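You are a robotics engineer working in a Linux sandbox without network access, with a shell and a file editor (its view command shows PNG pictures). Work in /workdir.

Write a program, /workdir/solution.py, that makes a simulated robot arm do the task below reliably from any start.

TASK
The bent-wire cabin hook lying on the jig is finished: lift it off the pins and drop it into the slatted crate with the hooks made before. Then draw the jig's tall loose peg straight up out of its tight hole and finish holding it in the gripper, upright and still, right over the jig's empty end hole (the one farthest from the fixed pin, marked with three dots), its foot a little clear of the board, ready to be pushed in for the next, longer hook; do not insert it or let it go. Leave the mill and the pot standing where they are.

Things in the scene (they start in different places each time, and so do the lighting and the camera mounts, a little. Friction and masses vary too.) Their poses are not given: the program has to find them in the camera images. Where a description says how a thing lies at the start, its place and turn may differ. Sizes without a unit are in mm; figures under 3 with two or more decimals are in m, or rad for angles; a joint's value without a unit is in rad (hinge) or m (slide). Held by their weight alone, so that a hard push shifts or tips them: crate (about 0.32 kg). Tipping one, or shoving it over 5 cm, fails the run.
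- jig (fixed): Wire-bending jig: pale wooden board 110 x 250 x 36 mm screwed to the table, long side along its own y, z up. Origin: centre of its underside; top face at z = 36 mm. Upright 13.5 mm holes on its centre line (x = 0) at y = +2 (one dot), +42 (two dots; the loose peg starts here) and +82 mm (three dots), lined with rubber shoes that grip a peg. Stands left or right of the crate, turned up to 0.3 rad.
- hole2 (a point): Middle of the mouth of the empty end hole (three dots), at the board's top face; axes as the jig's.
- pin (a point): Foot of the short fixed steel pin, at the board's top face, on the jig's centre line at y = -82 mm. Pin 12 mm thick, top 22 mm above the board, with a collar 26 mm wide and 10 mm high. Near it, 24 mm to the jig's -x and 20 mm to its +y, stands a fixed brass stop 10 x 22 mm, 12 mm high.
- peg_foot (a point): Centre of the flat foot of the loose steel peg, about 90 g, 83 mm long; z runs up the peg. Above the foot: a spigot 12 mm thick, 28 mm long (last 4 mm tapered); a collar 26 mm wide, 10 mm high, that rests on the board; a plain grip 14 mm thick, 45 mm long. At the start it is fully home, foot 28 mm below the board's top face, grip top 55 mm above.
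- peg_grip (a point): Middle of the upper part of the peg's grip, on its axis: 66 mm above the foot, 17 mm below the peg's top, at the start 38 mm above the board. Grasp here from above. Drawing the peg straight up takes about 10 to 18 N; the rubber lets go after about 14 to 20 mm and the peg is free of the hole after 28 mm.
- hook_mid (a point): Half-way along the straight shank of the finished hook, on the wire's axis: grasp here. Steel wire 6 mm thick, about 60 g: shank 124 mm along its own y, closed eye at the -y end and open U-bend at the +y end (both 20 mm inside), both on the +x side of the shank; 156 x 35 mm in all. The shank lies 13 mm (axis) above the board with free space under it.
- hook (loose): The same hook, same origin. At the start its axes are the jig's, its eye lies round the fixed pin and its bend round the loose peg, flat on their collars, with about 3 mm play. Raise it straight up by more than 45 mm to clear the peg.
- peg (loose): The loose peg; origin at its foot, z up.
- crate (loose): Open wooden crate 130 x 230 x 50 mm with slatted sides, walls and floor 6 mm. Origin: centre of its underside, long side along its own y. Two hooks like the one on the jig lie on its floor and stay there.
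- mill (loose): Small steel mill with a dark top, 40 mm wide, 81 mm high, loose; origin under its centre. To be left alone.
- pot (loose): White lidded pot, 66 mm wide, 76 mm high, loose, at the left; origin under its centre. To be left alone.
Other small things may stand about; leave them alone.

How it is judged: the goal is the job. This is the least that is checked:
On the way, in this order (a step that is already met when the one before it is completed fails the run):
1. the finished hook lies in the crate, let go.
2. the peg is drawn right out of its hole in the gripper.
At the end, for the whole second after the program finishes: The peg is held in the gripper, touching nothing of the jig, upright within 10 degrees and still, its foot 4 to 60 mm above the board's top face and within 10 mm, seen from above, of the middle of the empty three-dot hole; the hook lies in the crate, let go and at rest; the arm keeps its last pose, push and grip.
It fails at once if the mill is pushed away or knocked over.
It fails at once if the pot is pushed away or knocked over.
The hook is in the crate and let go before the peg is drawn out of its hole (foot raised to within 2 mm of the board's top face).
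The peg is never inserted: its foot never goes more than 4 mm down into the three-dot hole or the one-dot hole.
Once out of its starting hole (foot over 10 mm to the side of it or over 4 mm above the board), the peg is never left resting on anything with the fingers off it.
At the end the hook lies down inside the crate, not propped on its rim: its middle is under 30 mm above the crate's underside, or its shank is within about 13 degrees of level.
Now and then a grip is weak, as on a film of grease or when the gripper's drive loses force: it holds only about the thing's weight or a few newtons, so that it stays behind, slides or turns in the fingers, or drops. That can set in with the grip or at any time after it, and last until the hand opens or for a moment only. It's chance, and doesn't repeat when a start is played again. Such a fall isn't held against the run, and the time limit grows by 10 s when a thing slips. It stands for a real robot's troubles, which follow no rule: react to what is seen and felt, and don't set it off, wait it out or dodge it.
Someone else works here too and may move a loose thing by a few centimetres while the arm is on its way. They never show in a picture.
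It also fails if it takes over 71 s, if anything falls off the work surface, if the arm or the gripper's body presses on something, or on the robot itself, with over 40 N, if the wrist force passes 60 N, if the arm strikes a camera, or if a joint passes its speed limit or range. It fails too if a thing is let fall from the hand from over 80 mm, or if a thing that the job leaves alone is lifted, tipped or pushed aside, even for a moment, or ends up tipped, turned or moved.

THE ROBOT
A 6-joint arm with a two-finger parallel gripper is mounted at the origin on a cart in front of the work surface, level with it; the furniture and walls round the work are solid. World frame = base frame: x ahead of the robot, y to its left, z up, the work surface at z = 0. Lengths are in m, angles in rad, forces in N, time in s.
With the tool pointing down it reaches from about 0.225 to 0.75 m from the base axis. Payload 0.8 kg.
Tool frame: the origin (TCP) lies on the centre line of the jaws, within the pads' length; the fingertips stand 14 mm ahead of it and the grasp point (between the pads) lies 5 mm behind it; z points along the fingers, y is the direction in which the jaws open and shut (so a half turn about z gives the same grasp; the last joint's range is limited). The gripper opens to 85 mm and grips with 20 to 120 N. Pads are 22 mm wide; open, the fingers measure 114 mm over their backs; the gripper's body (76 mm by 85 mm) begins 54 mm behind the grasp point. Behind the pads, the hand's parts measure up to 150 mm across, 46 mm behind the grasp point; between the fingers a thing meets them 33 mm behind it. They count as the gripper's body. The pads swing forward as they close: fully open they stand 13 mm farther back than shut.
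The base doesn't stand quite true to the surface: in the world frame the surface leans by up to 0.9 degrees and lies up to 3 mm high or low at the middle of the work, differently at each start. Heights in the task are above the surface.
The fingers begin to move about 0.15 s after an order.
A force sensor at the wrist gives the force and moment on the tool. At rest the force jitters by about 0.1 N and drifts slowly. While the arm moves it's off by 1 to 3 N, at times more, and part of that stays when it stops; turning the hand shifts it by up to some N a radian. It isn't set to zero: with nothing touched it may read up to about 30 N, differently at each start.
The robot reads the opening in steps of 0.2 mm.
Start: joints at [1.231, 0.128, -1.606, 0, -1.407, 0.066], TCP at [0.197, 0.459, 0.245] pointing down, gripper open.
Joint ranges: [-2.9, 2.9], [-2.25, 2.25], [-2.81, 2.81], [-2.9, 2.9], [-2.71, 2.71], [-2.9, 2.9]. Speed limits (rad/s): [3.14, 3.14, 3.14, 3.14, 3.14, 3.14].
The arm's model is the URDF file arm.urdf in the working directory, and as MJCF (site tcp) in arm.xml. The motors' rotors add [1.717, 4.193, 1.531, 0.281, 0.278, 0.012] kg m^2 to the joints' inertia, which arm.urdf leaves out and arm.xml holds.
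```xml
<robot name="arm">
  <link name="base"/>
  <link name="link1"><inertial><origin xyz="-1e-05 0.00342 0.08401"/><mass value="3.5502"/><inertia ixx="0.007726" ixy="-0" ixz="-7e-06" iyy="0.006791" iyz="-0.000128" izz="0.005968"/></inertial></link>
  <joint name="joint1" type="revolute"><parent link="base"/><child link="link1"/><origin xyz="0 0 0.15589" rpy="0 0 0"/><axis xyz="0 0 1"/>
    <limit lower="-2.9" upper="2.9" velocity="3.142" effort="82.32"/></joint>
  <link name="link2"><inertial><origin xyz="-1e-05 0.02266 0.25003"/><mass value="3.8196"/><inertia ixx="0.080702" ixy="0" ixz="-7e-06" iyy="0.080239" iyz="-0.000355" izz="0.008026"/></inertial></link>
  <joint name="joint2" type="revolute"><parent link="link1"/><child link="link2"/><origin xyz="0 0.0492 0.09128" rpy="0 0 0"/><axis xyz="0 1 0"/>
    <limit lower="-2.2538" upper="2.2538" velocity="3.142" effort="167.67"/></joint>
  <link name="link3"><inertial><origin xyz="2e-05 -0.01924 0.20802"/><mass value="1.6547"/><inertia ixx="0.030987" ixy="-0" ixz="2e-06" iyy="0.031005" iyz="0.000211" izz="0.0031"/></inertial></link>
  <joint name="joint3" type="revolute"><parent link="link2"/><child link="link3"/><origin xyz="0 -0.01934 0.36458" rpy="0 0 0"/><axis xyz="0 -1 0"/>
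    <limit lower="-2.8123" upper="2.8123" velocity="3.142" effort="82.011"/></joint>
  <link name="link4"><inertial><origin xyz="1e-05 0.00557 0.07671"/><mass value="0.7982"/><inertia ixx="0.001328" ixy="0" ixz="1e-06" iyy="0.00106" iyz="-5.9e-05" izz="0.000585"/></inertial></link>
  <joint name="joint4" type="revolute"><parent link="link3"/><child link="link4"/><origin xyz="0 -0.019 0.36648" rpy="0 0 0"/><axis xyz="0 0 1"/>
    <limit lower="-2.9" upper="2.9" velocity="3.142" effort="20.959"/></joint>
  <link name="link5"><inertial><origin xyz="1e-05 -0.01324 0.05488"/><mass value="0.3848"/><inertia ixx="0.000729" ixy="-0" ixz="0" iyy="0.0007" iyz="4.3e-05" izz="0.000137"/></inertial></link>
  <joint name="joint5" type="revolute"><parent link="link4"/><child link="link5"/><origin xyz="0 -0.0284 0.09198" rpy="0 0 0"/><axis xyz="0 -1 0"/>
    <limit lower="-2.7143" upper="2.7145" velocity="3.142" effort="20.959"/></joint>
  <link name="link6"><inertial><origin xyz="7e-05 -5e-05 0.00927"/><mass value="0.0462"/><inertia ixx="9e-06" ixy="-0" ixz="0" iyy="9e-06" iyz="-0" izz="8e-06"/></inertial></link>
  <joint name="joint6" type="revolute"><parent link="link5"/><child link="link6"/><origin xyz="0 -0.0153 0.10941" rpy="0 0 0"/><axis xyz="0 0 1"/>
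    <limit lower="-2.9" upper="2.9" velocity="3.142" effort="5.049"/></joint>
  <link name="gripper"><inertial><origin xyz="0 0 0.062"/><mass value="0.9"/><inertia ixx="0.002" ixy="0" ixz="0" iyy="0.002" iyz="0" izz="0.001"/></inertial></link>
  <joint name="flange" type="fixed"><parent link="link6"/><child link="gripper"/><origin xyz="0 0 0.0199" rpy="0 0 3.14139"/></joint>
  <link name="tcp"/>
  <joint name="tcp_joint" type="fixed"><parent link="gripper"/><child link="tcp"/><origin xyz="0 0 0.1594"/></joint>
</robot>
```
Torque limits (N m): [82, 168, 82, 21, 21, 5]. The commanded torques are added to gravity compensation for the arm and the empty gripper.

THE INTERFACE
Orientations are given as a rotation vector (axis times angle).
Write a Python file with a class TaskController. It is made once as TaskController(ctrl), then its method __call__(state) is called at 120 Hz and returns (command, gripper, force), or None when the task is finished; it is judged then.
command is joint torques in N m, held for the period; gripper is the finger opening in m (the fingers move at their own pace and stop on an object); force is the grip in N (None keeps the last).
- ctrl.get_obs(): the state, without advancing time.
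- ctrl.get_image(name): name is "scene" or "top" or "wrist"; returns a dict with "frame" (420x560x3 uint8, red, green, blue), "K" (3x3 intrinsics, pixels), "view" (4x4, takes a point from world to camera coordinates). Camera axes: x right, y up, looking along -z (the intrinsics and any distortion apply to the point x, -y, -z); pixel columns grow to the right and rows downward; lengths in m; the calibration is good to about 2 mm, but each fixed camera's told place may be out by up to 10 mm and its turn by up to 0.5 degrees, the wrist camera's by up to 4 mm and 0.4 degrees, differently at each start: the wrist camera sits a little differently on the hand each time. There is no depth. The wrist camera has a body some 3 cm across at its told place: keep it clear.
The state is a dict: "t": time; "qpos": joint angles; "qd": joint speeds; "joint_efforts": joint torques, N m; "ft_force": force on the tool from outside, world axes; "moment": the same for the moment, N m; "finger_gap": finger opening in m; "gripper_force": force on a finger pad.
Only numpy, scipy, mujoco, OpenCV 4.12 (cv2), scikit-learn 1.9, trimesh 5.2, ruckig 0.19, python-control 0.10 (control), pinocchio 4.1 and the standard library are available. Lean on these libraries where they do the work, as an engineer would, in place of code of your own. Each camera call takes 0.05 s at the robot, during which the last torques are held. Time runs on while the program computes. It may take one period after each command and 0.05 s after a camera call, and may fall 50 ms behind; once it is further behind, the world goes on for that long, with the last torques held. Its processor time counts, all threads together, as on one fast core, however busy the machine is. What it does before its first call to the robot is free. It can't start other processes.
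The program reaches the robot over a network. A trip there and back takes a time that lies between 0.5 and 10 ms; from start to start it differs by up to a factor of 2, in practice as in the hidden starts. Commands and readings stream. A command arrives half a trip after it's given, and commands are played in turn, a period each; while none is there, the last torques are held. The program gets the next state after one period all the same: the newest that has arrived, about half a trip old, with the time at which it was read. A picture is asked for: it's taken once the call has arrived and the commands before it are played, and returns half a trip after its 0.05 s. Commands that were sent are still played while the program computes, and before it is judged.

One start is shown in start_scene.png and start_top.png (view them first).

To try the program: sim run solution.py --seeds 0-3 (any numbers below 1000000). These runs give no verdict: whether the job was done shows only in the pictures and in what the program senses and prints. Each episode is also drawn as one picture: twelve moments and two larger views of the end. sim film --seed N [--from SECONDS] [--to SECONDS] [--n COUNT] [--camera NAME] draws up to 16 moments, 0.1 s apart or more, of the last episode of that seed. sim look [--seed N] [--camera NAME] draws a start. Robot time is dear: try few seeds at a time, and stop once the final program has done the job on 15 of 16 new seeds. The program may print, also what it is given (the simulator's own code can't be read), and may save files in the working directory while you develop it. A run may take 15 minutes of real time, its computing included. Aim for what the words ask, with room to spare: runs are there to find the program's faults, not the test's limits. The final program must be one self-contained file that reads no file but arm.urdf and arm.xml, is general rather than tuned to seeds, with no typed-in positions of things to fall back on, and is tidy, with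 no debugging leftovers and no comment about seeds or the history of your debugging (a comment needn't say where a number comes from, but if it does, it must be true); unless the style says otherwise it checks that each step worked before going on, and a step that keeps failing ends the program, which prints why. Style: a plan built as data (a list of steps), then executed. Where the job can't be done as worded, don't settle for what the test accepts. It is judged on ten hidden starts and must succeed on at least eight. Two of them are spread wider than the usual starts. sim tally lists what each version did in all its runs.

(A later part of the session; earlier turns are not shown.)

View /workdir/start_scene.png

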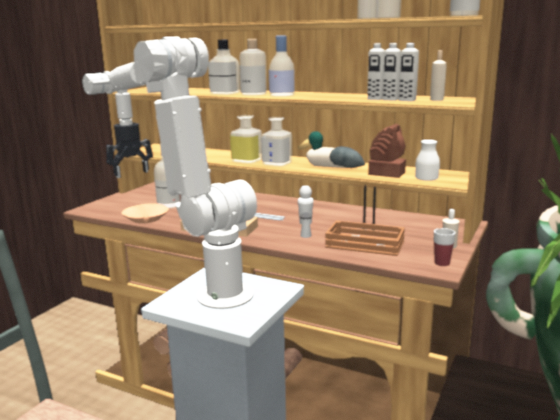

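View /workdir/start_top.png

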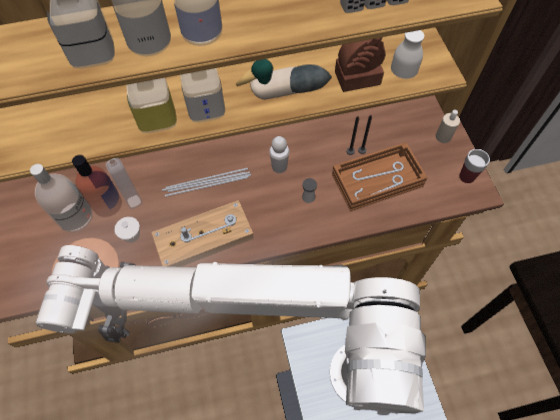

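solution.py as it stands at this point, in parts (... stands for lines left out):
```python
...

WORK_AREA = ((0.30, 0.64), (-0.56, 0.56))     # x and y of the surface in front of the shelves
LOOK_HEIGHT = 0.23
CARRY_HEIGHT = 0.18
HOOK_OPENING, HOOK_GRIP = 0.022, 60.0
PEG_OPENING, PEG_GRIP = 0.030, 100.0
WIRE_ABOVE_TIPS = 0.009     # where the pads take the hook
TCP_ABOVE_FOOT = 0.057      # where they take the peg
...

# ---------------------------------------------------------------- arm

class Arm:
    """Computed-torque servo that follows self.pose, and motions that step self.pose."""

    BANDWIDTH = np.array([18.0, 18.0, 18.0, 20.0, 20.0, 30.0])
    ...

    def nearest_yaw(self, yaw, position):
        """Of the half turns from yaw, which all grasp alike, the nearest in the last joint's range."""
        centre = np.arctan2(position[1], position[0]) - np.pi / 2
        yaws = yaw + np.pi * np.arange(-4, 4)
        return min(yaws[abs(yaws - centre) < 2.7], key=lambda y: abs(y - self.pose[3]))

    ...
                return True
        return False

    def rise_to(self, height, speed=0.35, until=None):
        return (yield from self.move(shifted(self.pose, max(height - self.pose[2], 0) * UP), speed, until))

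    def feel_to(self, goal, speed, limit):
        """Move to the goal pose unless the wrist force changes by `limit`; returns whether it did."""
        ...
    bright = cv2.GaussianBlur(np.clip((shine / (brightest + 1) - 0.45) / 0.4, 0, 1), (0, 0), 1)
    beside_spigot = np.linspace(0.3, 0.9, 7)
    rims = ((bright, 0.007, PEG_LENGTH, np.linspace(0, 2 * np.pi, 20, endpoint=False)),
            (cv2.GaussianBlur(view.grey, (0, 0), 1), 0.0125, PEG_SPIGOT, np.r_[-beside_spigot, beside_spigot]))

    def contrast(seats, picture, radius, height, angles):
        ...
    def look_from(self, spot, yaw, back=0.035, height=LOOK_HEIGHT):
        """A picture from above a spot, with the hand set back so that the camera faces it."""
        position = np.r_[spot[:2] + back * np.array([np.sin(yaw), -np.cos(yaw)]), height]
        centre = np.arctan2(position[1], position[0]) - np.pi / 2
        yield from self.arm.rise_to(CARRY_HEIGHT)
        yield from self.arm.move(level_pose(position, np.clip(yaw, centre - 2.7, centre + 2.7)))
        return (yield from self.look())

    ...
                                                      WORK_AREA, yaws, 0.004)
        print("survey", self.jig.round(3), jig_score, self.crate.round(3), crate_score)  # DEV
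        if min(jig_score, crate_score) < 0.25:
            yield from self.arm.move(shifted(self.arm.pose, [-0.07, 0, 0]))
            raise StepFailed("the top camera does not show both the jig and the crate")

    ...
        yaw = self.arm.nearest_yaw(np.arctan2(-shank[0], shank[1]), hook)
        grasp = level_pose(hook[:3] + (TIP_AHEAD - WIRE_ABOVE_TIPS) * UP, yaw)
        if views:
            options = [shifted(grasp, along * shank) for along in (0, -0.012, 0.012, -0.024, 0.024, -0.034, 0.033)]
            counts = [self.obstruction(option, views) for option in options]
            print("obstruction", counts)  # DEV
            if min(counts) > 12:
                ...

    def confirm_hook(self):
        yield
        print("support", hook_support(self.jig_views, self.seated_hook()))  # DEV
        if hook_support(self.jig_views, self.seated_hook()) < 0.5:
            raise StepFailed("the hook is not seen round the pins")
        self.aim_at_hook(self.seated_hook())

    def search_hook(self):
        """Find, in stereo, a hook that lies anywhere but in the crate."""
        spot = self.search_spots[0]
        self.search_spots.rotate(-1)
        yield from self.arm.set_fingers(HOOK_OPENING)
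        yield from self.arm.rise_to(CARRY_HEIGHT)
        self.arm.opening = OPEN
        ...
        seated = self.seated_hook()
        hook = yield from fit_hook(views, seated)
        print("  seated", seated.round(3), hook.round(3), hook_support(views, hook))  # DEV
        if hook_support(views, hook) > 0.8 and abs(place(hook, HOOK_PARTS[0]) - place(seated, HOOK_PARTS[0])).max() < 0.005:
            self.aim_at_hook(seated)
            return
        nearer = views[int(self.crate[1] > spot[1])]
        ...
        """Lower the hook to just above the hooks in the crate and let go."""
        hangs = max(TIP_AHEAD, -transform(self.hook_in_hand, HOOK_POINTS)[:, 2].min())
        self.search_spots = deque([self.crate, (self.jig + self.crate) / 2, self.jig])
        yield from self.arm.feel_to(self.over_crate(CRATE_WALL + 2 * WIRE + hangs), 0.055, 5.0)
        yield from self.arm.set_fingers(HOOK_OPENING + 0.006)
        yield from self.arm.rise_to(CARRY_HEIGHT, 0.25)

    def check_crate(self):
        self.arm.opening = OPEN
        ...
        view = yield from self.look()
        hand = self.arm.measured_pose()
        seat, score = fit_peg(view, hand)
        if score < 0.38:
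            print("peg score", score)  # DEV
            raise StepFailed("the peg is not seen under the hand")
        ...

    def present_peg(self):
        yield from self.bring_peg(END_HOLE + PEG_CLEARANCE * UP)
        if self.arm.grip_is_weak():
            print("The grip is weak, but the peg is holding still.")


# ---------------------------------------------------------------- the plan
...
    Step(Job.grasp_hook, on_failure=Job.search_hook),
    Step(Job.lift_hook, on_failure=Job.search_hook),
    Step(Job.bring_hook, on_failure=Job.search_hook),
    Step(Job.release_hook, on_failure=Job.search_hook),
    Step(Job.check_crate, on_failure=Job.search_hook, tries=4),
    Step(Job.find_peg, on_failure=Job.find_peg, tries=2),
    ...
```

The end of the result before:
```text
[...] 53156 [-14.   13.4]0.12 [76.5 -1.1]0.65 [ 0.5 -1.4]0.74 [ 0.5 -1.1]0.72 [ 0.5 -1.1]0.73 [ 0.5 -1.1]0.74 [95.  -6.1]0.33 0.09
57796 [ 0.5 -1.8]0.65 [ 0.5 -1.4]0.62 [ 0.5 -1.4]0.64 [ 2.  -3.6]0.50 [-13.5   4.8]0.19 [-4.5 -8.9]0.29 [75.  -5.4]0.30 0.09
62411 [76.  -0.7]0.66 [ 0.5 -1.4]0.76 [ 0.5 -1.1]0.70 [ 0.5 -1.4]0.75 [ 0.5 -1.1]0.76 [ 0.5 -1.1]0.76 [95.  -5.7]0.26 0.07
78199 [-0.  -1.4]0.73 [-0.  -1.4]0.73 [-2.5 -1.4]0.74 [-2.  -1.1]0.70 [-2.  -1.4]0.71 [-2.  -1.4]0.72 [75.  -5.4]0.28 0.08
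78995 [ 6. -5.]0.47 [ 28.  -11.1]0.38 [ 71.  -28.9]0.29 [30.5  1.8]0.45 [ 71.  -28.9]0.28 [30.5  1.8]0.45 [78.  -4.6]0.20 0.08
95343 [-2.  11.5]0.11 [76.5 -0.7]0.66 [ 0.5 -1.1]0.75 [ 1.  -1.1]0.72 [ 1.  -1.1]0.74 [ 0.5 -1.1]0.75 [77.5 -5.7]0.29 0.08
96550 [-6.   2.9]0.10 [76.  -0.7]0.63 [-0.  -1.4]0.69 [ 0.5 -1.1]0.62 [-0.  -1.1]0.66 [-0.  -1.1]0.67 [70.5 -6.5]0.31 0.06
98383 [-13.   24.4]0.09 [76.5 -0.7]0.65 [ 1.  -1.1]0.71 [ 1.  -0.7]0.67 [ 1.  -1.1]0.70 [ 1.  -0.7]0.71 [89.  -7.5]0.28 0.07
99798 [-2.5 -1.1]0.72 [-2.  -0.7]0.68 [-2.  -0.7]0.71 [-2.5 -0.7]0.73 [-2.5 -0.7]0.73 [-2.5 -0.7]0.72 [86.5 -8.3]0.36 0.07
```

```bash
cd /workdir; cat > dev/e9.py <<'E'
exec(open('dev/ed.py').read())
rep("0.0125, PEG_SPIGOT","0.012, PEG_SPIGOT")
rep("score < 0.38","score < 0.42")
rep("[-0.07, 0, 0]))","[-0.04, 0, 0]))   # out of the camera's way")
rep('''        yield from self.arm.feel_to(self.over_crate(CRATE_WALL + 2 * WIRE + hangs), 0.055, 5.0)
''','''        yield from self.arm.feel_to(self.over_crate(CRATE_WALL + 2 * WIRE + hangs), 0.055, 5.0)
        if self.arm.pose[2] > MAX_RELEASE_HEIGHT:
            raise StepFailed("the hook met something well above the crate's floor")
''')
rep("CARRY_HEIGHT = 0.18\n","CARRY_HEIGHT = 0.18\nMAX_RELEASE_HEIGHT = 0.085\n")
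rep("Step(Job.release_hook, on_failure=Job.search_hook)","Step(Job.release_hook, on_failure=Job.bring_hook, tries=3)")
rep('''        if self.arm.grip_is_weak():
            print("The grip is weak, but the peg is holding still.")
''','''        x, y, z = 1000 * (self.peg_foot - END_HOLE)
        print(f"The peg's foot is seen {z:.0f} mm above the board, {np.hypot(x, y):.1f} mm off the end hole.")
        if self.arm.grip_is_weak():
            print("The grip is weak, but the peg is holding still.")
''')
rep('''        yield
        print("support"''','''        print("support"''')
rep('''            raise StepFailed("the hook is not seen round the pins")
        self.aim_at_hook(self.seated_hook())
''','''            raise StepFailed("the hook is not seen round the pins")
        self.aim_at_hook(self.seated_hook())
        yield
''')
rep('''        if hook_support(views, hook) > 0.8 and abs(place(hook, HOOK_PARTS[0]) - place(seated, HOOK_PARTS[0])).max() < 0.005:
''','''        shank_offset = abs(place(hook, HOOK_PARTS[0]) - place(seated, HOOK_PARTS[0])).max()
        if hook_support(views, hook) > 0.8 and shank_offset < 0.005:
''')
rep('''            options = [shifted(grasp, along * shank) for along in (0, -0.012, 0.012, -0.024, 0.024, -0.034, 0.033)]
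''','''            options = [shifted(grasp, 0.011 * step * shank) for step in (0, -1, 1, -2, 2, -3, 3)]
''')
rep('''        centre = np.arctan2(position[1], position[0]) - np.pi / 2
        yaws = yaw + np.pi * np.arange(-4, 4)
        return min(yaws[abs(yaws - centre) < 2.7], key=lambda y: abs(y - self.pose[3]))
''','''        low, high = yaw_range(position)
        yaws = yaw + np.pi * np.arange(-4, 4)
        return min(yaws[(low < yaws) & (yaws < high)], key=lambda y: abs(y - self.pose[3]))
''')
rep('''        centre = np.arctan2(position[1], position[0]) - np.pi / 2
        yield from self.arm.rise_to''','''        yield from self.arm.rise_to''')
rep("np.clip(yaw, centre - 2.7, centre + 2.7)","np.clip(yaw, *yaw_range(position))")
rep('''class Arm:
''','''def yaw_range(position):
    """The yaws of the level hand at a position that keep the last joint well inside its range."""
    centre = np.arctan2(position[1], position[0]) - np.pi / 2
    return centre - 2.7, centre + 2.7


class Arm:
''')
rep('''    def rise_to(self, height, speed=0.35, until=None):
        return (yield from self.move(shifted(self.pose, max(height - self.pose[2], 0) * UP), speed, until))
''','''    def rise_to(self, height, speed=0.35):
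        yield from self.move(shifted(self.pose, max(height - self.pose[2], 0) * UP), speed)
''')
save()
E
python dev/e9.py; cp solution.py dev/verbose.py; sed -i '/# DEV$/d' solution.py; python -m pyflakes solution.py 2>&1 | head; awk 'length>112' solution.py; cat solution.py
```

```text
"""Move the finished hook from the jig to the crate, then hold the jig's peg over the end hole.

PLAN, near the end of the file, lists the steps. Each step is a generator method of Job that
yields once per control period and raises StepFailed when its check does not pass.
A "pose" is [x, y, z, yaw, roll, pitch]; a "frame" is a 4x4 transform. Units are m, rad, N, s.
"""
from collections import Counter, deque
from collections.abc import Callable
from contextlib import suppress
from dataclasses import dataclass
from functools import cached_property

import cv2
import mujoco
import numpy as np
from ruckig import InputParameter, Ruckig, Synchronization, Trajectory
from scipy.ndimage import gaussian_filter1d, map_coordinates
from scipy.optimize import least_squares
from scipy.spatial.transform import Rotation

cv2.setNumThreads(1)

DT = 1 / 120
UP = np.array([0.0, 0.0, 1.0])

# The things, each in its own frame.
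JIG_SIZE = (0.110, 0.250, 0.036)
CRATE_SIZE = (0.130, 0.230, 0.050)
START_HOLE = np.array([0.0, 0.042, JIG_SIZE[2]])
END_HOLE = np.array([0.0, 0.082, JIG_SIZE[2]])
HOOK_ON_JIG = np.array([-0.013, -0.020, JIG_SIZE[2] + 0.013])
HOOK_CENTRE = np.array([0.013, 0.0, 0.0])
HOOK_AREA = 0.0013          # of one hook, as the wrist camera sees it from above
WIRE = 0.006
CRATE_WALL = 0.006
PEG_LENGTH = 0.083
PEG_SPIGOT = 0.028
PEG_GRIP_WIDTH = 0.014

# The hand. In its level pose it points down, the jaws along x and the camera on the +y side.
HAND_DOWN = np.array([[0.0, 1.0, 0.0], [1.0, 0.0, 0.0], [0.0, 0.0, -1.0]])
TIP_AHEAD = 0.014
OPEN = 0.085

WORK_AREA = ((0.30, 0.64), (-0.56, 0.56))     # x and y of the surface in front of the shelves
LOOK_HEIGHT = 0.23
CARRY_HEIGHT = 0.18
MAX_RELEASE_HEIGHT = 0.085
HOOK_OPENING, HOOK_GRIP = 0.022, 60.0
PEG_OPENING, PEG_GRIP = 0.030, 100.0
WIRE_ABOVE_TIPS = 0.009     # where the pads take the hook
TCP_ABOVE_FOOT = 0.057      # where they take the peg
PEG_CLEARANCE = 0.020       # of the foot above the board at the end


class StepFailed(Exception):
    """A step's check did not pass."""


# ---------------------------------------------------------------- geometry

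def to_frame(pose):
    frame = np.eye(4)
    frame[:3, :3] = Rotation.from_euler("ZXY", pose[3:]).as_matrix()
    frame[:3, 3] = pose[:3]
    return frame


def level_pose(position, yaw):
    return np.r_[position, yaw, 0.0, 0.0]


def transform(frame, points):
    return points @ frame[:3, :3].T + frame[:3, 3]


def place(pose, points):
    return transform(to_frame(pose), np.asarray(points, float))


def relative_to(pose, points):
    return transform(np.linalg.inv(to_frame(pose)), points)


def shifted(pose, offset):
    return np.r_[pose[:3] + offset, pose[3:]]


def grid(x_range, y_range, z, step):
    x, y = np.meshgrid(np.arange(*x_range, step), np.arange(*y_range, step), indexing="ij")
    return np.stack([x, y, np.full_like(x, z)], axis=-1)


def around(position, reach):
    return [(c - reach, c + reach) for c in position[:2]]


def beyond(points, size):
    """How far points lie outside a centred box's footprint; negative inside."""
    return np.max(abs(points[..., :2]) - np.array(size[:2]) / 2, axis=-1)


def hand_outline():
    """Points that fill the nearly shut hand and its camera, with a margin, about the TCP."""
    slices = [(0.028, 0.014, 0.0), (0.028, 0.014, 0.012), (0.04, 0.018, 0.026), (0.056, 0.022, 0.04),
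              (0.074, 0.022, 0.052), (0.046, 0.042, 0.058), (0.074, 0.042, 0.085), (0.046, 0.088, 0.11)]
    return np.array([(x, y, z) for half_x, half_y, z in slices
                     for x in np.linspace(-half_x, half_x, 9) for y in np.linspace(-half_y, half_y, 5)])


def hook_outline():
    """Points on the wire's axis, in the hook's frame: (shank, eye, bend)."""
    def arc(centre_y, angles):
        return np.c_[0.013 + 0.013 * np.cos(angles), centre_y + 0.013 * np.sin(angles), 0 * angles]
    along = np.linspace(-0.05, 0.06, 20)
    tail = [[0.026, 0.056, 0.0], [0.028, 0.050, 0.0]]
    return (np.c_[0 * along, along, 0 * along],
            arc(-0.062, np.linspace(0, 2 * np.pi, 14, endpoint=False)),
            np.r_[arc(0.062, np.linspace(0, 0.9 * np.pi, 8)), tail])


HOOK_PARTS = hook_outline()
HOOK_POINTS = np.concatenate(HOOK_PARTS)
HAND_POINTS = hand_outline()


# ---------------------------------------------------------------- arm

def yaw_range(position):
    """The yaws of the level hand at a position that keep the last joint well inside its range."""
    centre = np.arctan2(position[1], position[0]) - np.pi / 2
    return centre - 2.7, centre + 2.7


class Arm:
    """Computed-torque servo that follows self.pose, and motions that step self.pose."""

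    BANDWIDTH = np.array([18.0, 18.0, 18.0, 20.0, 20.0, 30.0])
    DRY_FRICTION = np.array([0.9, 1.7, 0.95, 0.25, 0.25, 0.05])
    VISCOUS_FRICTION = np.array([0.8, 2.2, 1.0, 0.2, 0.2, 0.09])
    TORQUE_LIMIT = np.array([82.0, 168.0, 82.0, 21.0, 21.0, 5.0])
    LAG = 2 * DT

    def __init__(self):
        self.model = mujoco.MjModel.from_xml_path("arm.xml")
        self.model.opt.gravity[:] = 0
        self.data = mujoco.MjData(self.model)
        self.forces = deque(maxlen=24)
        self.integral = np.zeros(6)
        self.qd_ref = np.zeros(6)
        self.opening, self.grip = OPEN, HOOK_GRIP
        self.state = self.q_ref = self.pose = None

    def update(self, state):
        self.state = state
        self.forces.append(np.array(state["ft_force"]))
        if self.pose is None:
            self.q_ref = np.array(state["qpos"])
            self.pose = self.measured_pose()

    @property
    def gap(self):
        return self.state["finger_gap"]

    def grip_is_weak(self):
        return self.state["gripper_force"] < 0.6 * self.grip

    def force(self, samples=4):
        return np.mean(list(self.forces)[-samples:], axis=0)

    def forward(self, q):
        self.data.qpos[:] = q
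        mujoco.mj_kinematics(self.model, self.data)
        return self.data.site_xpos[0].copy(), self.data.site_xmat[0].reshape(3, 3).copy()

    def measured_pose(self):
        position, rotation = self.forward(self.state["qpos"])
        return np.r_[position, Rotation.from_matrix(rotation @ HAND_DOWN.T).as_euler("ZXY")]

    def nearest_yaw(self, yaw, position):
        """Of the half turns from yaw, which all grasp alike, the nearest in the last joint's range."""
        low, high = yaw_range(position)
        yaws = yaw + np.pi * np.arange(-4, 4)
        return min(yaws[(low < yaws) & (yaws < high)], key=lambda y: abs(y - self.pose[3]))

    def inverse(self, pose, q):
        """Newton steps from joint angles q that are already near the pose."""
        goal = to_frame(pose)[:3, :3] @ HAND_DOWN
        jac = np.zeros((6, 6))
        for _ in range(2):
            position, rotation = self.forward(q)
            mujoco.mj_comPos(self.model, self.data)
            mujoco.mj_jacSite(self.model, self.data, jac[:3], jac[3:], 0)
            turn = Rotation.from_matrix(goal @ rotation.T).as_rotvec()
            error = np.r_[pose[:3] - position, turn]
            q = q + np.linalg.solve(jac.T @ jac + 1e-6 * np.eye(6), jac.T @ error)
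        return q

    def torque(self):
        q = self.inverse(self.pose, self.q_ref)
        qd = (q - self.q_ref) / DT
        qdd = np.clip((qd - self.qd_ref) / DT, -10, 10)
        self.q_ref, self.qd_ref = q, qd
        self.data.qpos[:], self.data.qvel[:] = self.state["qpos"], qd
        mujoco.mj_forward(self.model, self.data)
        inertia = np.zeros((6, 6))
        mujoco.mj_fullM(self.model, self.data, inertia)
        error = q - self.LAG * qd - self.state["qpos"]
        error_rate = qd - self.LAG * qdd - self.state["qd"]
        w = self.BANDWIDTH
        limit = 0.25 * self.TORQUE_LIMIT
        self.integral = np.clip(self.integral + inertia @ (0.2 * w**3 * error) * DT, -limit, limit)
        torque = (inertia @ (qdd + w**2 * error + 1.7 * w * error_rate) + self.data.qfrc_bias
                  + self.DRY_FRICTION * np.tanh(qd / 0.01) + self.VISCOUS_FRICTION * qd
                  + self.integral)
        return np.clip(torque, -self.TORQUE_LIMIT, self.TORQUE_LIMIT)

    def wait(self, seconds):
        for _ in range(round(seconds / DT)):
            yield

    def move(self, goal, speed=0.35, until=None):
        """Move straight to the goal pose, or brake once until() holds; returns whether it braked."""
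        task = InputParameter(6)
        task.current_position, task.target_position = list(self.pose), list(goal)
        task.max_velocity = [speed] * 3 + [1.7] * 3
        task.max_acceleration = [1.2] * 3 + [5.0] * 3
        task.max_jerk = [12.0] * 3 + [40.0] * 3
        task.synchronization = Synchronization.Phase
        trajectory = Trajectory(6)
        Ruckig(6).calculate(task, trajectory)
        for t in np.arange(DT, trajectory.duration + DT, DT):
            self.pose, velocity, _ = map(np.array, trajectory.at_time(min(t, trajectory.duration)))
            yield
            if until and until():
                periods = max(2, int(np.abs(velocity / ([1.5] * 3 + [6.0] * 3)).max() / DT))
                for share in np.linspace(1, 0, periods + 1)[1:]:
                    self.pose = self.pose + share * velocity * DT
                    yield
                return True
        return False

    def rise_to(self, height, speed=0.35):
        yield from self.move(shifted(self.pose, max(height - self.pose[2], 0) * UP), speed)

    def feel_to(self, goal, speed, limit):
        """Move to the goal pose unless the wrist force changes by `limit`; returns whether it did."""
        yield from self.wait(0.15)
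        rest = self.force(12)
        return (yield from self.move(goal, speed, lambda: np.linalg.norm(self.force() - rest) > limit))

    def set_fingers(self, opening, grip=None):
        """Order an opening and wait until the fingers have stopped."""
        self.opening, self.grip = opening, grip or self.grip
        yield from self.wait(0.22)
        gaps = deque(maxlen=12)
        for _ in range(round(1.5 / DT)):
            gaps.append(self.gap)
            if len(gaps) == gaps.maxlen and np.ptp(gaps) < 0.0005:
                return
            yield


# ---------------------------------------------------------------- vision

class View:
    """A picture with its camera, and the colour measures that tell the materials apart."""

    def __init__(self, image, correction=None):
        self.K, self.told = np.array(image["K"]), np.array(image["view"])
        self.correction = np.eye(4) if correction is None else correction
        self.rgb = cv2.GaussianBlur(np.asarray(image["frame"], np.float32), (0, 0), 0.6)
        red, green, blue = cv2.split(cv2.log(self.rgb + 4))
        self.colour = cv2.merge([green, red - blue, red - green])   # brightness, warmth, redness

    def project(self, points, correction=None):
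        correction = self.correction if correction is None else correction
        p = transform(correction @ self.told, points)
        return self.K[:2, 2] + np.diag(self.K)[:2] * p[..., :2] / p[..., 2:] * [-1, 1]

    def sample(self, picture, points):
        """The picture's values at a 2-D array of world points; NaN outside it."""
        uv = self.project(points).astype(np.float32)
        return cv2.remap(picture, uv[..., 0], uv[..., 1], cv2.INTER_LINEAR,
                         borderValue=(np.nan,) * 4)

    def table_colour(self):
        colour = self.sample(self.colour, grid(*WORK_AREA, 0.0, 0.008)).reshape(-1, 3)
        return np.median(colour[is_wood(colour)], axis=0)

    @cached_property
    def grey(self):
        """1 where the picture has no colour, 0 on wood."""
        return np.clip((0.45 - self.colour[..., 1]) / 0.35, 0, 1)

    @cached_property
    def steel(self):
        """As grey, but 0 on the black hand."""
        return self.grey * np.clip((self.rgb[..., 2] - 45) / 25, 0, 1)

    @cached_property
    def ridges(self):
        """High along the middle of steel that is as thin as wire."""
        return cv2.GaussianBlur(self.steel, (0, 0), 1.5) - 0.7 * cv2.GaussianBlur(self.steel, (0, 0), 7)

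    @cached_property
    def bulky(self):
        """1 on whatever is not wood and is thicker than wire."""
        disc = cv2.getStructuringElement(cv2.MORPH_ELLIPSE, (13, 13))
        return cv2.morphologyEx((~is_wood(self.colour)).astype(np.float32), cv2.MORPH_OPEN, disc)


def is_wood(colour):
    return (colour[..., 1] > 0.3) & (colour[..., 0] > 3.3)


def looks_like_jig(contrast):
    return (contrast[..., 0] > 0.2) & (contrast[..., 2] < -0.035)


def looks_like_crate(contrast):
    return (contrast[..., 1] > 0.11) & (contrast[..., 2] > -0.03)


def find_box(view, table, looks_like, size, area, yaws, step):
    """Best level pose for a box of known size and colour, and a score up to 1 for the match."""
    points = grid(*area, size[2], step)
    colour = view.sample(view.colour, points)
    votes = (is_wood(colour) * np.where(looks_like(colour - table), 1, -1)).astype(np.float32)
    radius = round(0.16 / step)
    x, y = step * np.mgrid[-radius:radius + 1, -radius:radius + 1]
    best_score, best_pose = -np.inf, None
    for yaw in yaws:
        outside = np.maximum(abs(x * np.cos(yaw) + y * np.sin(yaw)) - size[0] / 2,
                             abs(y * np.cos(yaw) - x * np.sin(yaw)) - size[1] / 2)
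        kernel = np.clip(-2 * outside / step, -1, 1) * (outside < 0.02)
        kernel = (kernel / abs(kernel).sum()).astype(np.float32)
        scores = cv2.filter2D(votes, -1, kernel, borderType=cv2.BORDER_CONSTANT)
        cell = np.unravel_index(scores.argmax(), scores.shape)
        if scores[cell] > best_score:
            best_score, best_pose = scores[cell], level_pose(points[cell] * [1, 1, 0], yaw)
        yield
    return best_pose, best_score


def soften(residuals, scale):
    """Residuals whose squares sum to a Cauchy loss, so that outliers count for little."""
    return np.sign(residuals) * np.sqrt(np.log1p((residuals / scale) ** 2))


def fit_jig(views, jig):
    """Fit the board's top edges in all views, for its pose and the camera's mounting error.

    Returns the pose, the camera correction and the share of edge points that agree with them.
    """
    half = np.array(JIG_SIZE) * [0.5, 0.5, 1]
    sides = [([s, t, 1], [s, 0, 0]) for s in (-1, 1) for t in np.linspace(-0.9, 0.9, 20)]
    ends = [([t, s, 1], [0, s, 0]) for s in (-1, 1) for t in np.linspace(-0.85, 0.85, 14)]
    points, normals = np.array(sides + ends, float).transpose(1, 0, 2)
    points = points * half
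    prior = np.array([np.inf, np.inf, 0.004, np.inf, 0.01, 0.01] + [0.0025] * 3 + [0.004] * 3)

    def edges(view, x, reach):
        view.correction = to_frame(x[6:])
        offsets = np.arange(-reach, reach, 0.0003)
        rays = place(x[:6], points[:, None] + offsets[:, None] * normals[:, None])
        colour = view.sample(view.colour, rays)
        paleness = view.sample(view.rgb[..., 1], rays)
        drop = -gaussian_filter1d(paleness, 2, axis=1, order=1)
        drop = np.nan_to_num(drop) * is_wood(colour)
< truncated lines 371-601 >
...(hook)[:3, 1]
        yaw = self.arm.nearest_yaw(np.arctan2(-shank[0], shank[1]), hook)
        grasp = level_pose(hook[:3] + (TIP_AHEAD - WIRE_ABOVE_TIPS) * UP, yaw)
        if views:
            options = [shifted(grasp, 0.011 * step * shank) for step in (0, -1, 1, -2, 2, -3, 3)]
            counts = [self.obstruction(option, views) for option in options]
            if min(counts) > 12:
                raise StepFailed("there is no room for the hand where the hook lies")
            grasp = options[np.argmin(counts)]
        self.hook_grasp = grasp
        self.hook_in_hand = np.linalg.inv(to_frame(grasp)) @ to_frame(hook)

    def confirm_hook(self):
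        if hook_support(self.jig_views, self.seated_hook()) < 0.5:
            raise StepFailed("the hook is not seen round the pins")
        self.aim_at_hook(self.seated_hook())
        yield

    def search_hook(self):
        """Find, in stereo, a hook that lies anywhere but in the crate."""
        spot = self.search_spots[0]
        self.search_spots.rotate(-1)
        yield from self.arm.set_fingers(HOOK_OPENING)
        yield from self.arm.rise_to(CARRY_HEIGHT)
        self.arm.opening = OPEN
        views = []
        for side in (-1, 1):
            viewpoint = spot[:2] + side * np.array([0.025, 0.065])
            views.append((yield from self.look_from(viewpoint, -np.pi / 2, back=0.055)))
        seated = self.seated_hook()
        hook = yield from fit_hook(views, seated)
        shank_offset = abs(place(hook, HOOK_PARTS[0]) - place(seated, HOOK_PARTS[0])).max()
        if hook_support(views, hook) > 0.8 and shank_offset < 0.005:
            self.aim_at_hook(seated)
            return
        nearer = views[int(self.crate[1] > spot[1])]
        if (yield from self.locate_crate(nearer)) and holds_three_hooks(nearer, self.crate):
            raise StepFailed("the hook seems to have fallen into the crate")
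        hooks = []
        for guess in (yield from hook_guesses(views[0], (WORK_AREA[0], around(spot, 0.26)[1]), self.crate)):
            hook = yield from fit_hook(views, guess)
            points = place(hook, HOOK_POINTS)
            if (hook_support(views, hook) > 0.6 and hook_sharpness(views, hook) > 0.45
                    and points[:, 2].min() > -0.012 and not lies_in_crate(self.crate, points)):
                hooks.append(hook)
        if not hooks:
            raise StepFailed("no hook is seen outside the crate")
        self.aim_at_hook(max(hooks, key=lambda hook: hook_sharpness(views, hook)), views)

    def grasp_hook(self):
        arm, grasp = self.arm, self.hook_grasp
        self.search_spots = deque([grasp, (self.jig + self.crate) / 2, self.crate])
        arm.opening = HOOK_OPENING
        yield from arm.move(np.r_[grasp[:2], CARRY_HEIGHT, grasp[3:]])
        yield from arm.move(np.r_[grasp[:2], max(0.11, grasp[2] + 0.03), grasp[3:]])
        if (yield from arm.feel_to(shifted(grasp, 0.018 * UP), 0.07, 7.0)):
            raise StepFailed("the hand met something on its way down to the hook")
        if (yield from arm.feel_to(grasp, 0.025, 4.0)):
            yield from arm.move(np.r_[grasp[:2], arm.measured_pose()[2] + 0.001, grasp[3:]])
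            self.hook_in_hand[2, 3] -= arm.pose[2] - grasp[2]
        yield from arm.set_fingers(0.0, HOOK_GRIP)
        if self.hook_is_lost() or arm.gap > 2.2 * WIRE:
            raise StepFailed("the fingers did not close on the wire")
        if arm.grip_is_weak():
            raise StepFailed("the grip on the hook is weak")

    def hook_is_lost(self):
        return self.arm.gap < 0.2 * WIRE

    def carry_hook(self, goal, speed=0.35):
        if (yield from self.arm.move(goal, speed, self.hook_is_lost)):
            self.search_spots[0] = self.arm.pose
            raise StepFailed("the hook slipped out of the fingers")

    def lift_hook(self):
        """Straight up off the pins. A hook that snags or is held weakly is put back."""
        arm = self.arm
        start, rest = arm.pose, arm.force(12)

        def snagged():
            return rest[2] - arm.force()[2] > 12

        clear = shifted(start, 0.06 * to_frame(self.jig)[:3, 2])
        stopped = yield from arm.move(clear, 0.08, lambda: self.hook_is_lost() or snagged())
        if self.hook_is_lost():
            raise StepFailed("the hook slipped out of the fingers")
        if stopped or arm.grip_is_weak():
            yield from arm.feel_to(start, 0.055, 4.0)
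            raise StepFailed("the hook snagged" if stopped else "the grip on the hook went weak")

    def over_crate(self, height):
        """The hand's pose that holds the hook lengthwise over the middle of the crate."""
        turned = level_pose([0, 0, 0], self.arm.nearest_yaw(self.crate[3], self.crate))
        offset = place(turned, transform(self.hook_in_hand, HOOK_CENTRE))
        return shifted(turned, np.r_[self.crate[:2] - offset[:2], height])

    def bring_hook(self):
        yield from self.carry_hook(shifted(self.arm.pose, (CARRY_HEIGHT - self.arm.pose[2]) * UP))
        for height in (CARRY_HEIGHT, 0.13):
            yield from self.carry_hook(self.over_crate(height))
            if not (yield from self.locate_crate((yield from self.look()))):
                print("The crate is not seen from here; keeping its last pose.")
        yield from self.carry_hook(self.over_crate(0.11))

    def release_hook(self):
        """Lower the hook to just above the hooks in the crate and let go."""
        hangs = max(TIP_AHEAD, -transform(self.hook_in_hand, HOOK_POINTS)[:, 2].min())
        self.search_spots = deque([self.crate, (self.jig + self.crate) / 2, self.jig])
        yield from self.arm.feel_to(self.over_crate(CRATE_WALL + 2 * WIRE + hangs), 0.055, 5.0)
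        if self.arm.pose[2] > MAX_RELEASE_HEIGHT:
            raise StepFailed("the hook met something well above the crate's floor")
        yield from self.arm.set_fingers(HOOK_OPENING + 0.006)
        yield from self.arm.rise_to(CARRY_HEIGHT, 0.25)

    def check_crate(self):
        self.arm.opening = OPEN
        yaw = self.arm.nearest_yaw(self.crate[3], self.crate)
        view = yield from self.look_from(self.crate, yaw, back=0.02, height=0.19)
        if not (yield from self.locate_crate(view)):
            raise StepFailed("the crate is not where it was seen")
        if not holds_three_hooks(view, self.crate):
            raise StepFailed("the crate does not hold three hooks lying clear of its rim")

    # ------------------------------------------------------------ the peg

    def hand_for_peg(self, foot, seat=(0.0, 0.0)):
        """The hand's pose for an upright peg with its foot at a point of the jig's frame."""
        yaw = self.arm.nearest_yaw(self.jig[3], self.jig)
        roll, pitch = np.cos(yaw - self.jig[3]) * self.jig[4:]
        hand = np.r_[0.0, 0.0, 0.0, yaw, roll - seat[1], pitch]
        return shifted(hand, place(self.jig, foot) - place(hand, peg_points(seat)))

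    def see_peg(self):
        """Measure the peg under the hand; returns how far it has slipped there since the last time."""
        view = yield from self.look()
        hand = self.arm.measured_pose()
        seat, score = fit_peg(view, hand)
        if score < 0.42:
            raise StepFailed("the peg is not seen under the hand")
        slid = np.linalg.norm(peg_points(seat) - peg_points(self.peg_seat))
        self.peg_seat = seat
        self.peg_foot = relative_to(self.jig, place(hand, peg_points(seat)))
        return slid

    def peg_is_held(self):
        return self.arm.opening == 0 and 0.6 * PEG_GRIP_WIDTH < self.arm.gap < 1.3 * PEG_GRIP_WIDTH

    def see_held_peg(self):
        slid = yield from self.see_peg()
        if not self.peg_is_held():
            raise StepFailed("the fingers are not on the peg's grip")
        return slid

    def find_peg(self):
        """The peg starts in its hole; one that has slipped may stand in the end hole."""
        arm = self.arm
        if self.peg_is_held() and self.peg_foot[2] > START_HOLE[2]:
            raise StepFailed("the peg is in the fingers, but in no pose that can be measured")
        yield from arm.set_fingers(PEG_OPENING)
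        for hole in (START_HOLE, END_HOLE):
            above = self.hand_for_peg(hole + 0.045 * UP)
            yield from arm.rise_to(above[2])
            yield from arm.move(np.r_[above[:2], arm.pose[2], above[3:]])
            yield from arm.move(above)
            with suppress(StepFailed):
                yield from self.see_peg()
                if np.linalg.norm((self.peg_foot - hole)[:2]) < 0.006 and self.peg_foot[2] < hole[2] + 0.003:
                    self.peg_foot = np.r_[hole[:2], max(self.peg_foot[2], hole[2] - PEG_SPIGOT)]
                    return
        raise StepFailed("the peg is not standing in the jig")

    def grasp_peg(self):
        if (yield from self.arm.feel_to(self.hand_for_peg(self.peg_foot), 0.07, 7.0)):
            raise StepFailed("the hand met something on its way down to the peg")
        yield from self.arm.set_fingers(0.0, PEG_GRIP)
        yield from self.see_held_peg()

    def regrip_peg(self):
        """Stand the peg up where it has come down, or else in its own hole, and take a fresh grip."""
        arm = self.arm
        was_weak = arm.grip_is_weak()
        yield from self.see_held_peg()
        if was_weak and not arm.grip_is_weak():
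            return
        foot, on_rubber = self.peg_foot, START_HOLE - 0.014 * UP
        if foot[2] > START_HOLE[2] + 0.003:
            yield from arm.feel_to(self.hand_for_peg(np.r_[START_HOLE[:2], foot[2]], self.peg_seat), 0.06, 6.0)
            foot = on_rubber
        elif np.linalg.norm((foot - START_HOLE)[:2]) < 0.005 and foot[2] < START_HOLE[2] - 0.002:
            foot = np.r_[START_HOLE[:2], min(foot[2], on_rubber[2])]
        stuck = yield from arm.feel_to(self.hand_for_peg(foot), 0.04, 6.0)
        if stuck:
            yield from self.see_held_peg()
        arm.opening = 0.022
        yield from arm.wait(0.12)
        if stuck:
            yield from arm.feel_to(self.hand_for_peg(self.peg_foot), 0.06, 10.0)
        yield from arm.set_fingers(0.0, PEG_GRIP)
        yield from self.see_held_peg()

    def loosen_peg(self):
        """Pull the peg free of the rubber, and check the grip while its foot is still in the hole."""
        arm = self.arm
        rise = START_HOLE[2] - 0.006 - self.peg_foot[2]
        if rise > 0 and not arm.grip_is_weak():
            yield from arm.move(shifted(arm.pose, rise * to_frame(self.jig)[:3, 2]), 0.03, arm.grip_is_weak)
            if (yield from self.see_held_peg()) > 0.004:
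                raise StepFailed("the peg slid in the fingers")
        if arm.grip_is_weak():
            raise StepFailed("the grip on the peg is weak")

    def bring_peg(self, foot):
        """Move until the peg is seen upright and steady with its foot at a point of the jig's frame."""
        arm, was_sliding = self.arm, False
        for _ in range(8):
            rise = foot[2] - self.peg_foot[2]
            if rise > 0.004:
                trial = min(rise, 0.007) if was_sliding else rise
                goal = shifted(arm.pose, trial * to_frame(self.jig)[:3, 2])
            else:
                goal = self.hand_for_peg(foot, self.peg_seat)
            was_weak = arm.grip_is_weak()
            yield from arm.move(goal, 0.06, None if was_weak else arm.grip_is_weak)
            sliding = (yield from self.see_held_peg()) > 0.0025
            if sliding and (was_sliding or arm.grip_is_weak()):
                raise StepFailed("the peg keeps sliding in the fingers")
            upright = abs(arm.pose[4] + self.peg_seat[1]) < 0.07
            steady = not sliding and (was_weak or not arm.grip_is_weak())
            if upright and steady and np.linalg.norm(self.peg_foot - foot) < 0.004:
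                return
            was_sliding = sliding
        raise StepFailed("the peg does not follow the hand")

    def draw_peg(self):
        yield from self.bring_peg(np.r_[self.peg_foot[:2], START_HOLE[2] + PEG_CLEARANCE])

    def present_peg(self):
        yield from self.bring_peg(END_HOLE + PEG_CLEARANCE * UP)
        x, y, z = 1000 * (self.peg_foot - END_HOLE)
        print(f"The peg's foot is seen {z:.0f} mm above the board, {np.hypot(x, y):.1f} mm off the end hole.")
        if self.arm.grip_is_weak():
            print("The grip is weak, but the peg is holding still.")


# ---------------------------------------------------------------- the plan

@dataclass(frozen=True)
class Step:
    action: Callable        # a generator method of Job
    on_failure: Callable    # the step to go on from when this one fails
    tries: int = 6          # failures after which the program gives up
    recovery: bool = False  # run only when a failure leads here


PLAN = [
    Step(Job.survey, on_failure=Job.survey, tries=3),
    Step(Job.measure_jig, on_failure=Job.measure_jig, tries=3),
    Step(Job.confirm_hook, on_failure=Job.search_hook),
    Step(Job.search_hook, on_failure=Job.check_crate, tries=4, recovery=True),
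    Step(Job.grasp_hook, on_failure=Job.search_hook),
    Step(Job.lift_hook, on_failure=Job.search_hook),
    Step(Job.bring_hook, on_failure=Job.search_hook),
    Step(Job.release_hook, on_failure=Job.bring_hook, tries=3),
    Step(Job.check_crate, on_failure=Job.search_hook, tries=4),
    Step(Job.find_peg, on_failure=Job.find_peg, tries=2),
    Step(Job.grasp_peg, on_failure=Job.find_peg),
    Step(Job.regrip_peg, on_failure=Job.find_peg, recovery=True),
    Step(Job.loosen_peg, on_failure=Job.regrip_peg),
    Step(Job.draw_peg, on_failure=Job.regrip_peg),
    Step(Job.present_peg, on_failure=Job.regrip_peg),
]


def execute(plan, job):
    """Run the steps in order, taking each one's way out when it fails, until done or out of tries."""
    actions = [step.action for step in plan]
    failures = Counter()
    index, recovering = 0, False
    while index < len(plan):
        step = plan[index]
        try:
            if recovering or not step.recovery:
                yield from step.action(job)
            index, recovering = index + 1, False
        except StepFailed as reason:
            failures[step] += 1
            print(f"{job.arm.state['t']:.1f} s: {step.action.__name__} failed: {reason}.")
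            if failures[step] >= step.tries:
                print(f"Giving up, as that step has failed {step.tries} times.")
                return
            index, recovering = actions.index(step.on_failure), True
    print("Done: the hook is in the crate and the peg is held over the end hole.")


class TaskController:
    def __init__(self, ctrl):
        self.arm = Arm()
        self.job = Job(ctrl, self.arm)
        self.steps = execute(PLAN, self.job)

    def __call__(self, state):
        self.arm.update(state)
        try:
            next(self.steps)
        except StopIteration:
            return None
        return self.arm.torque(), self.arm.opening, self.arm.grip
```

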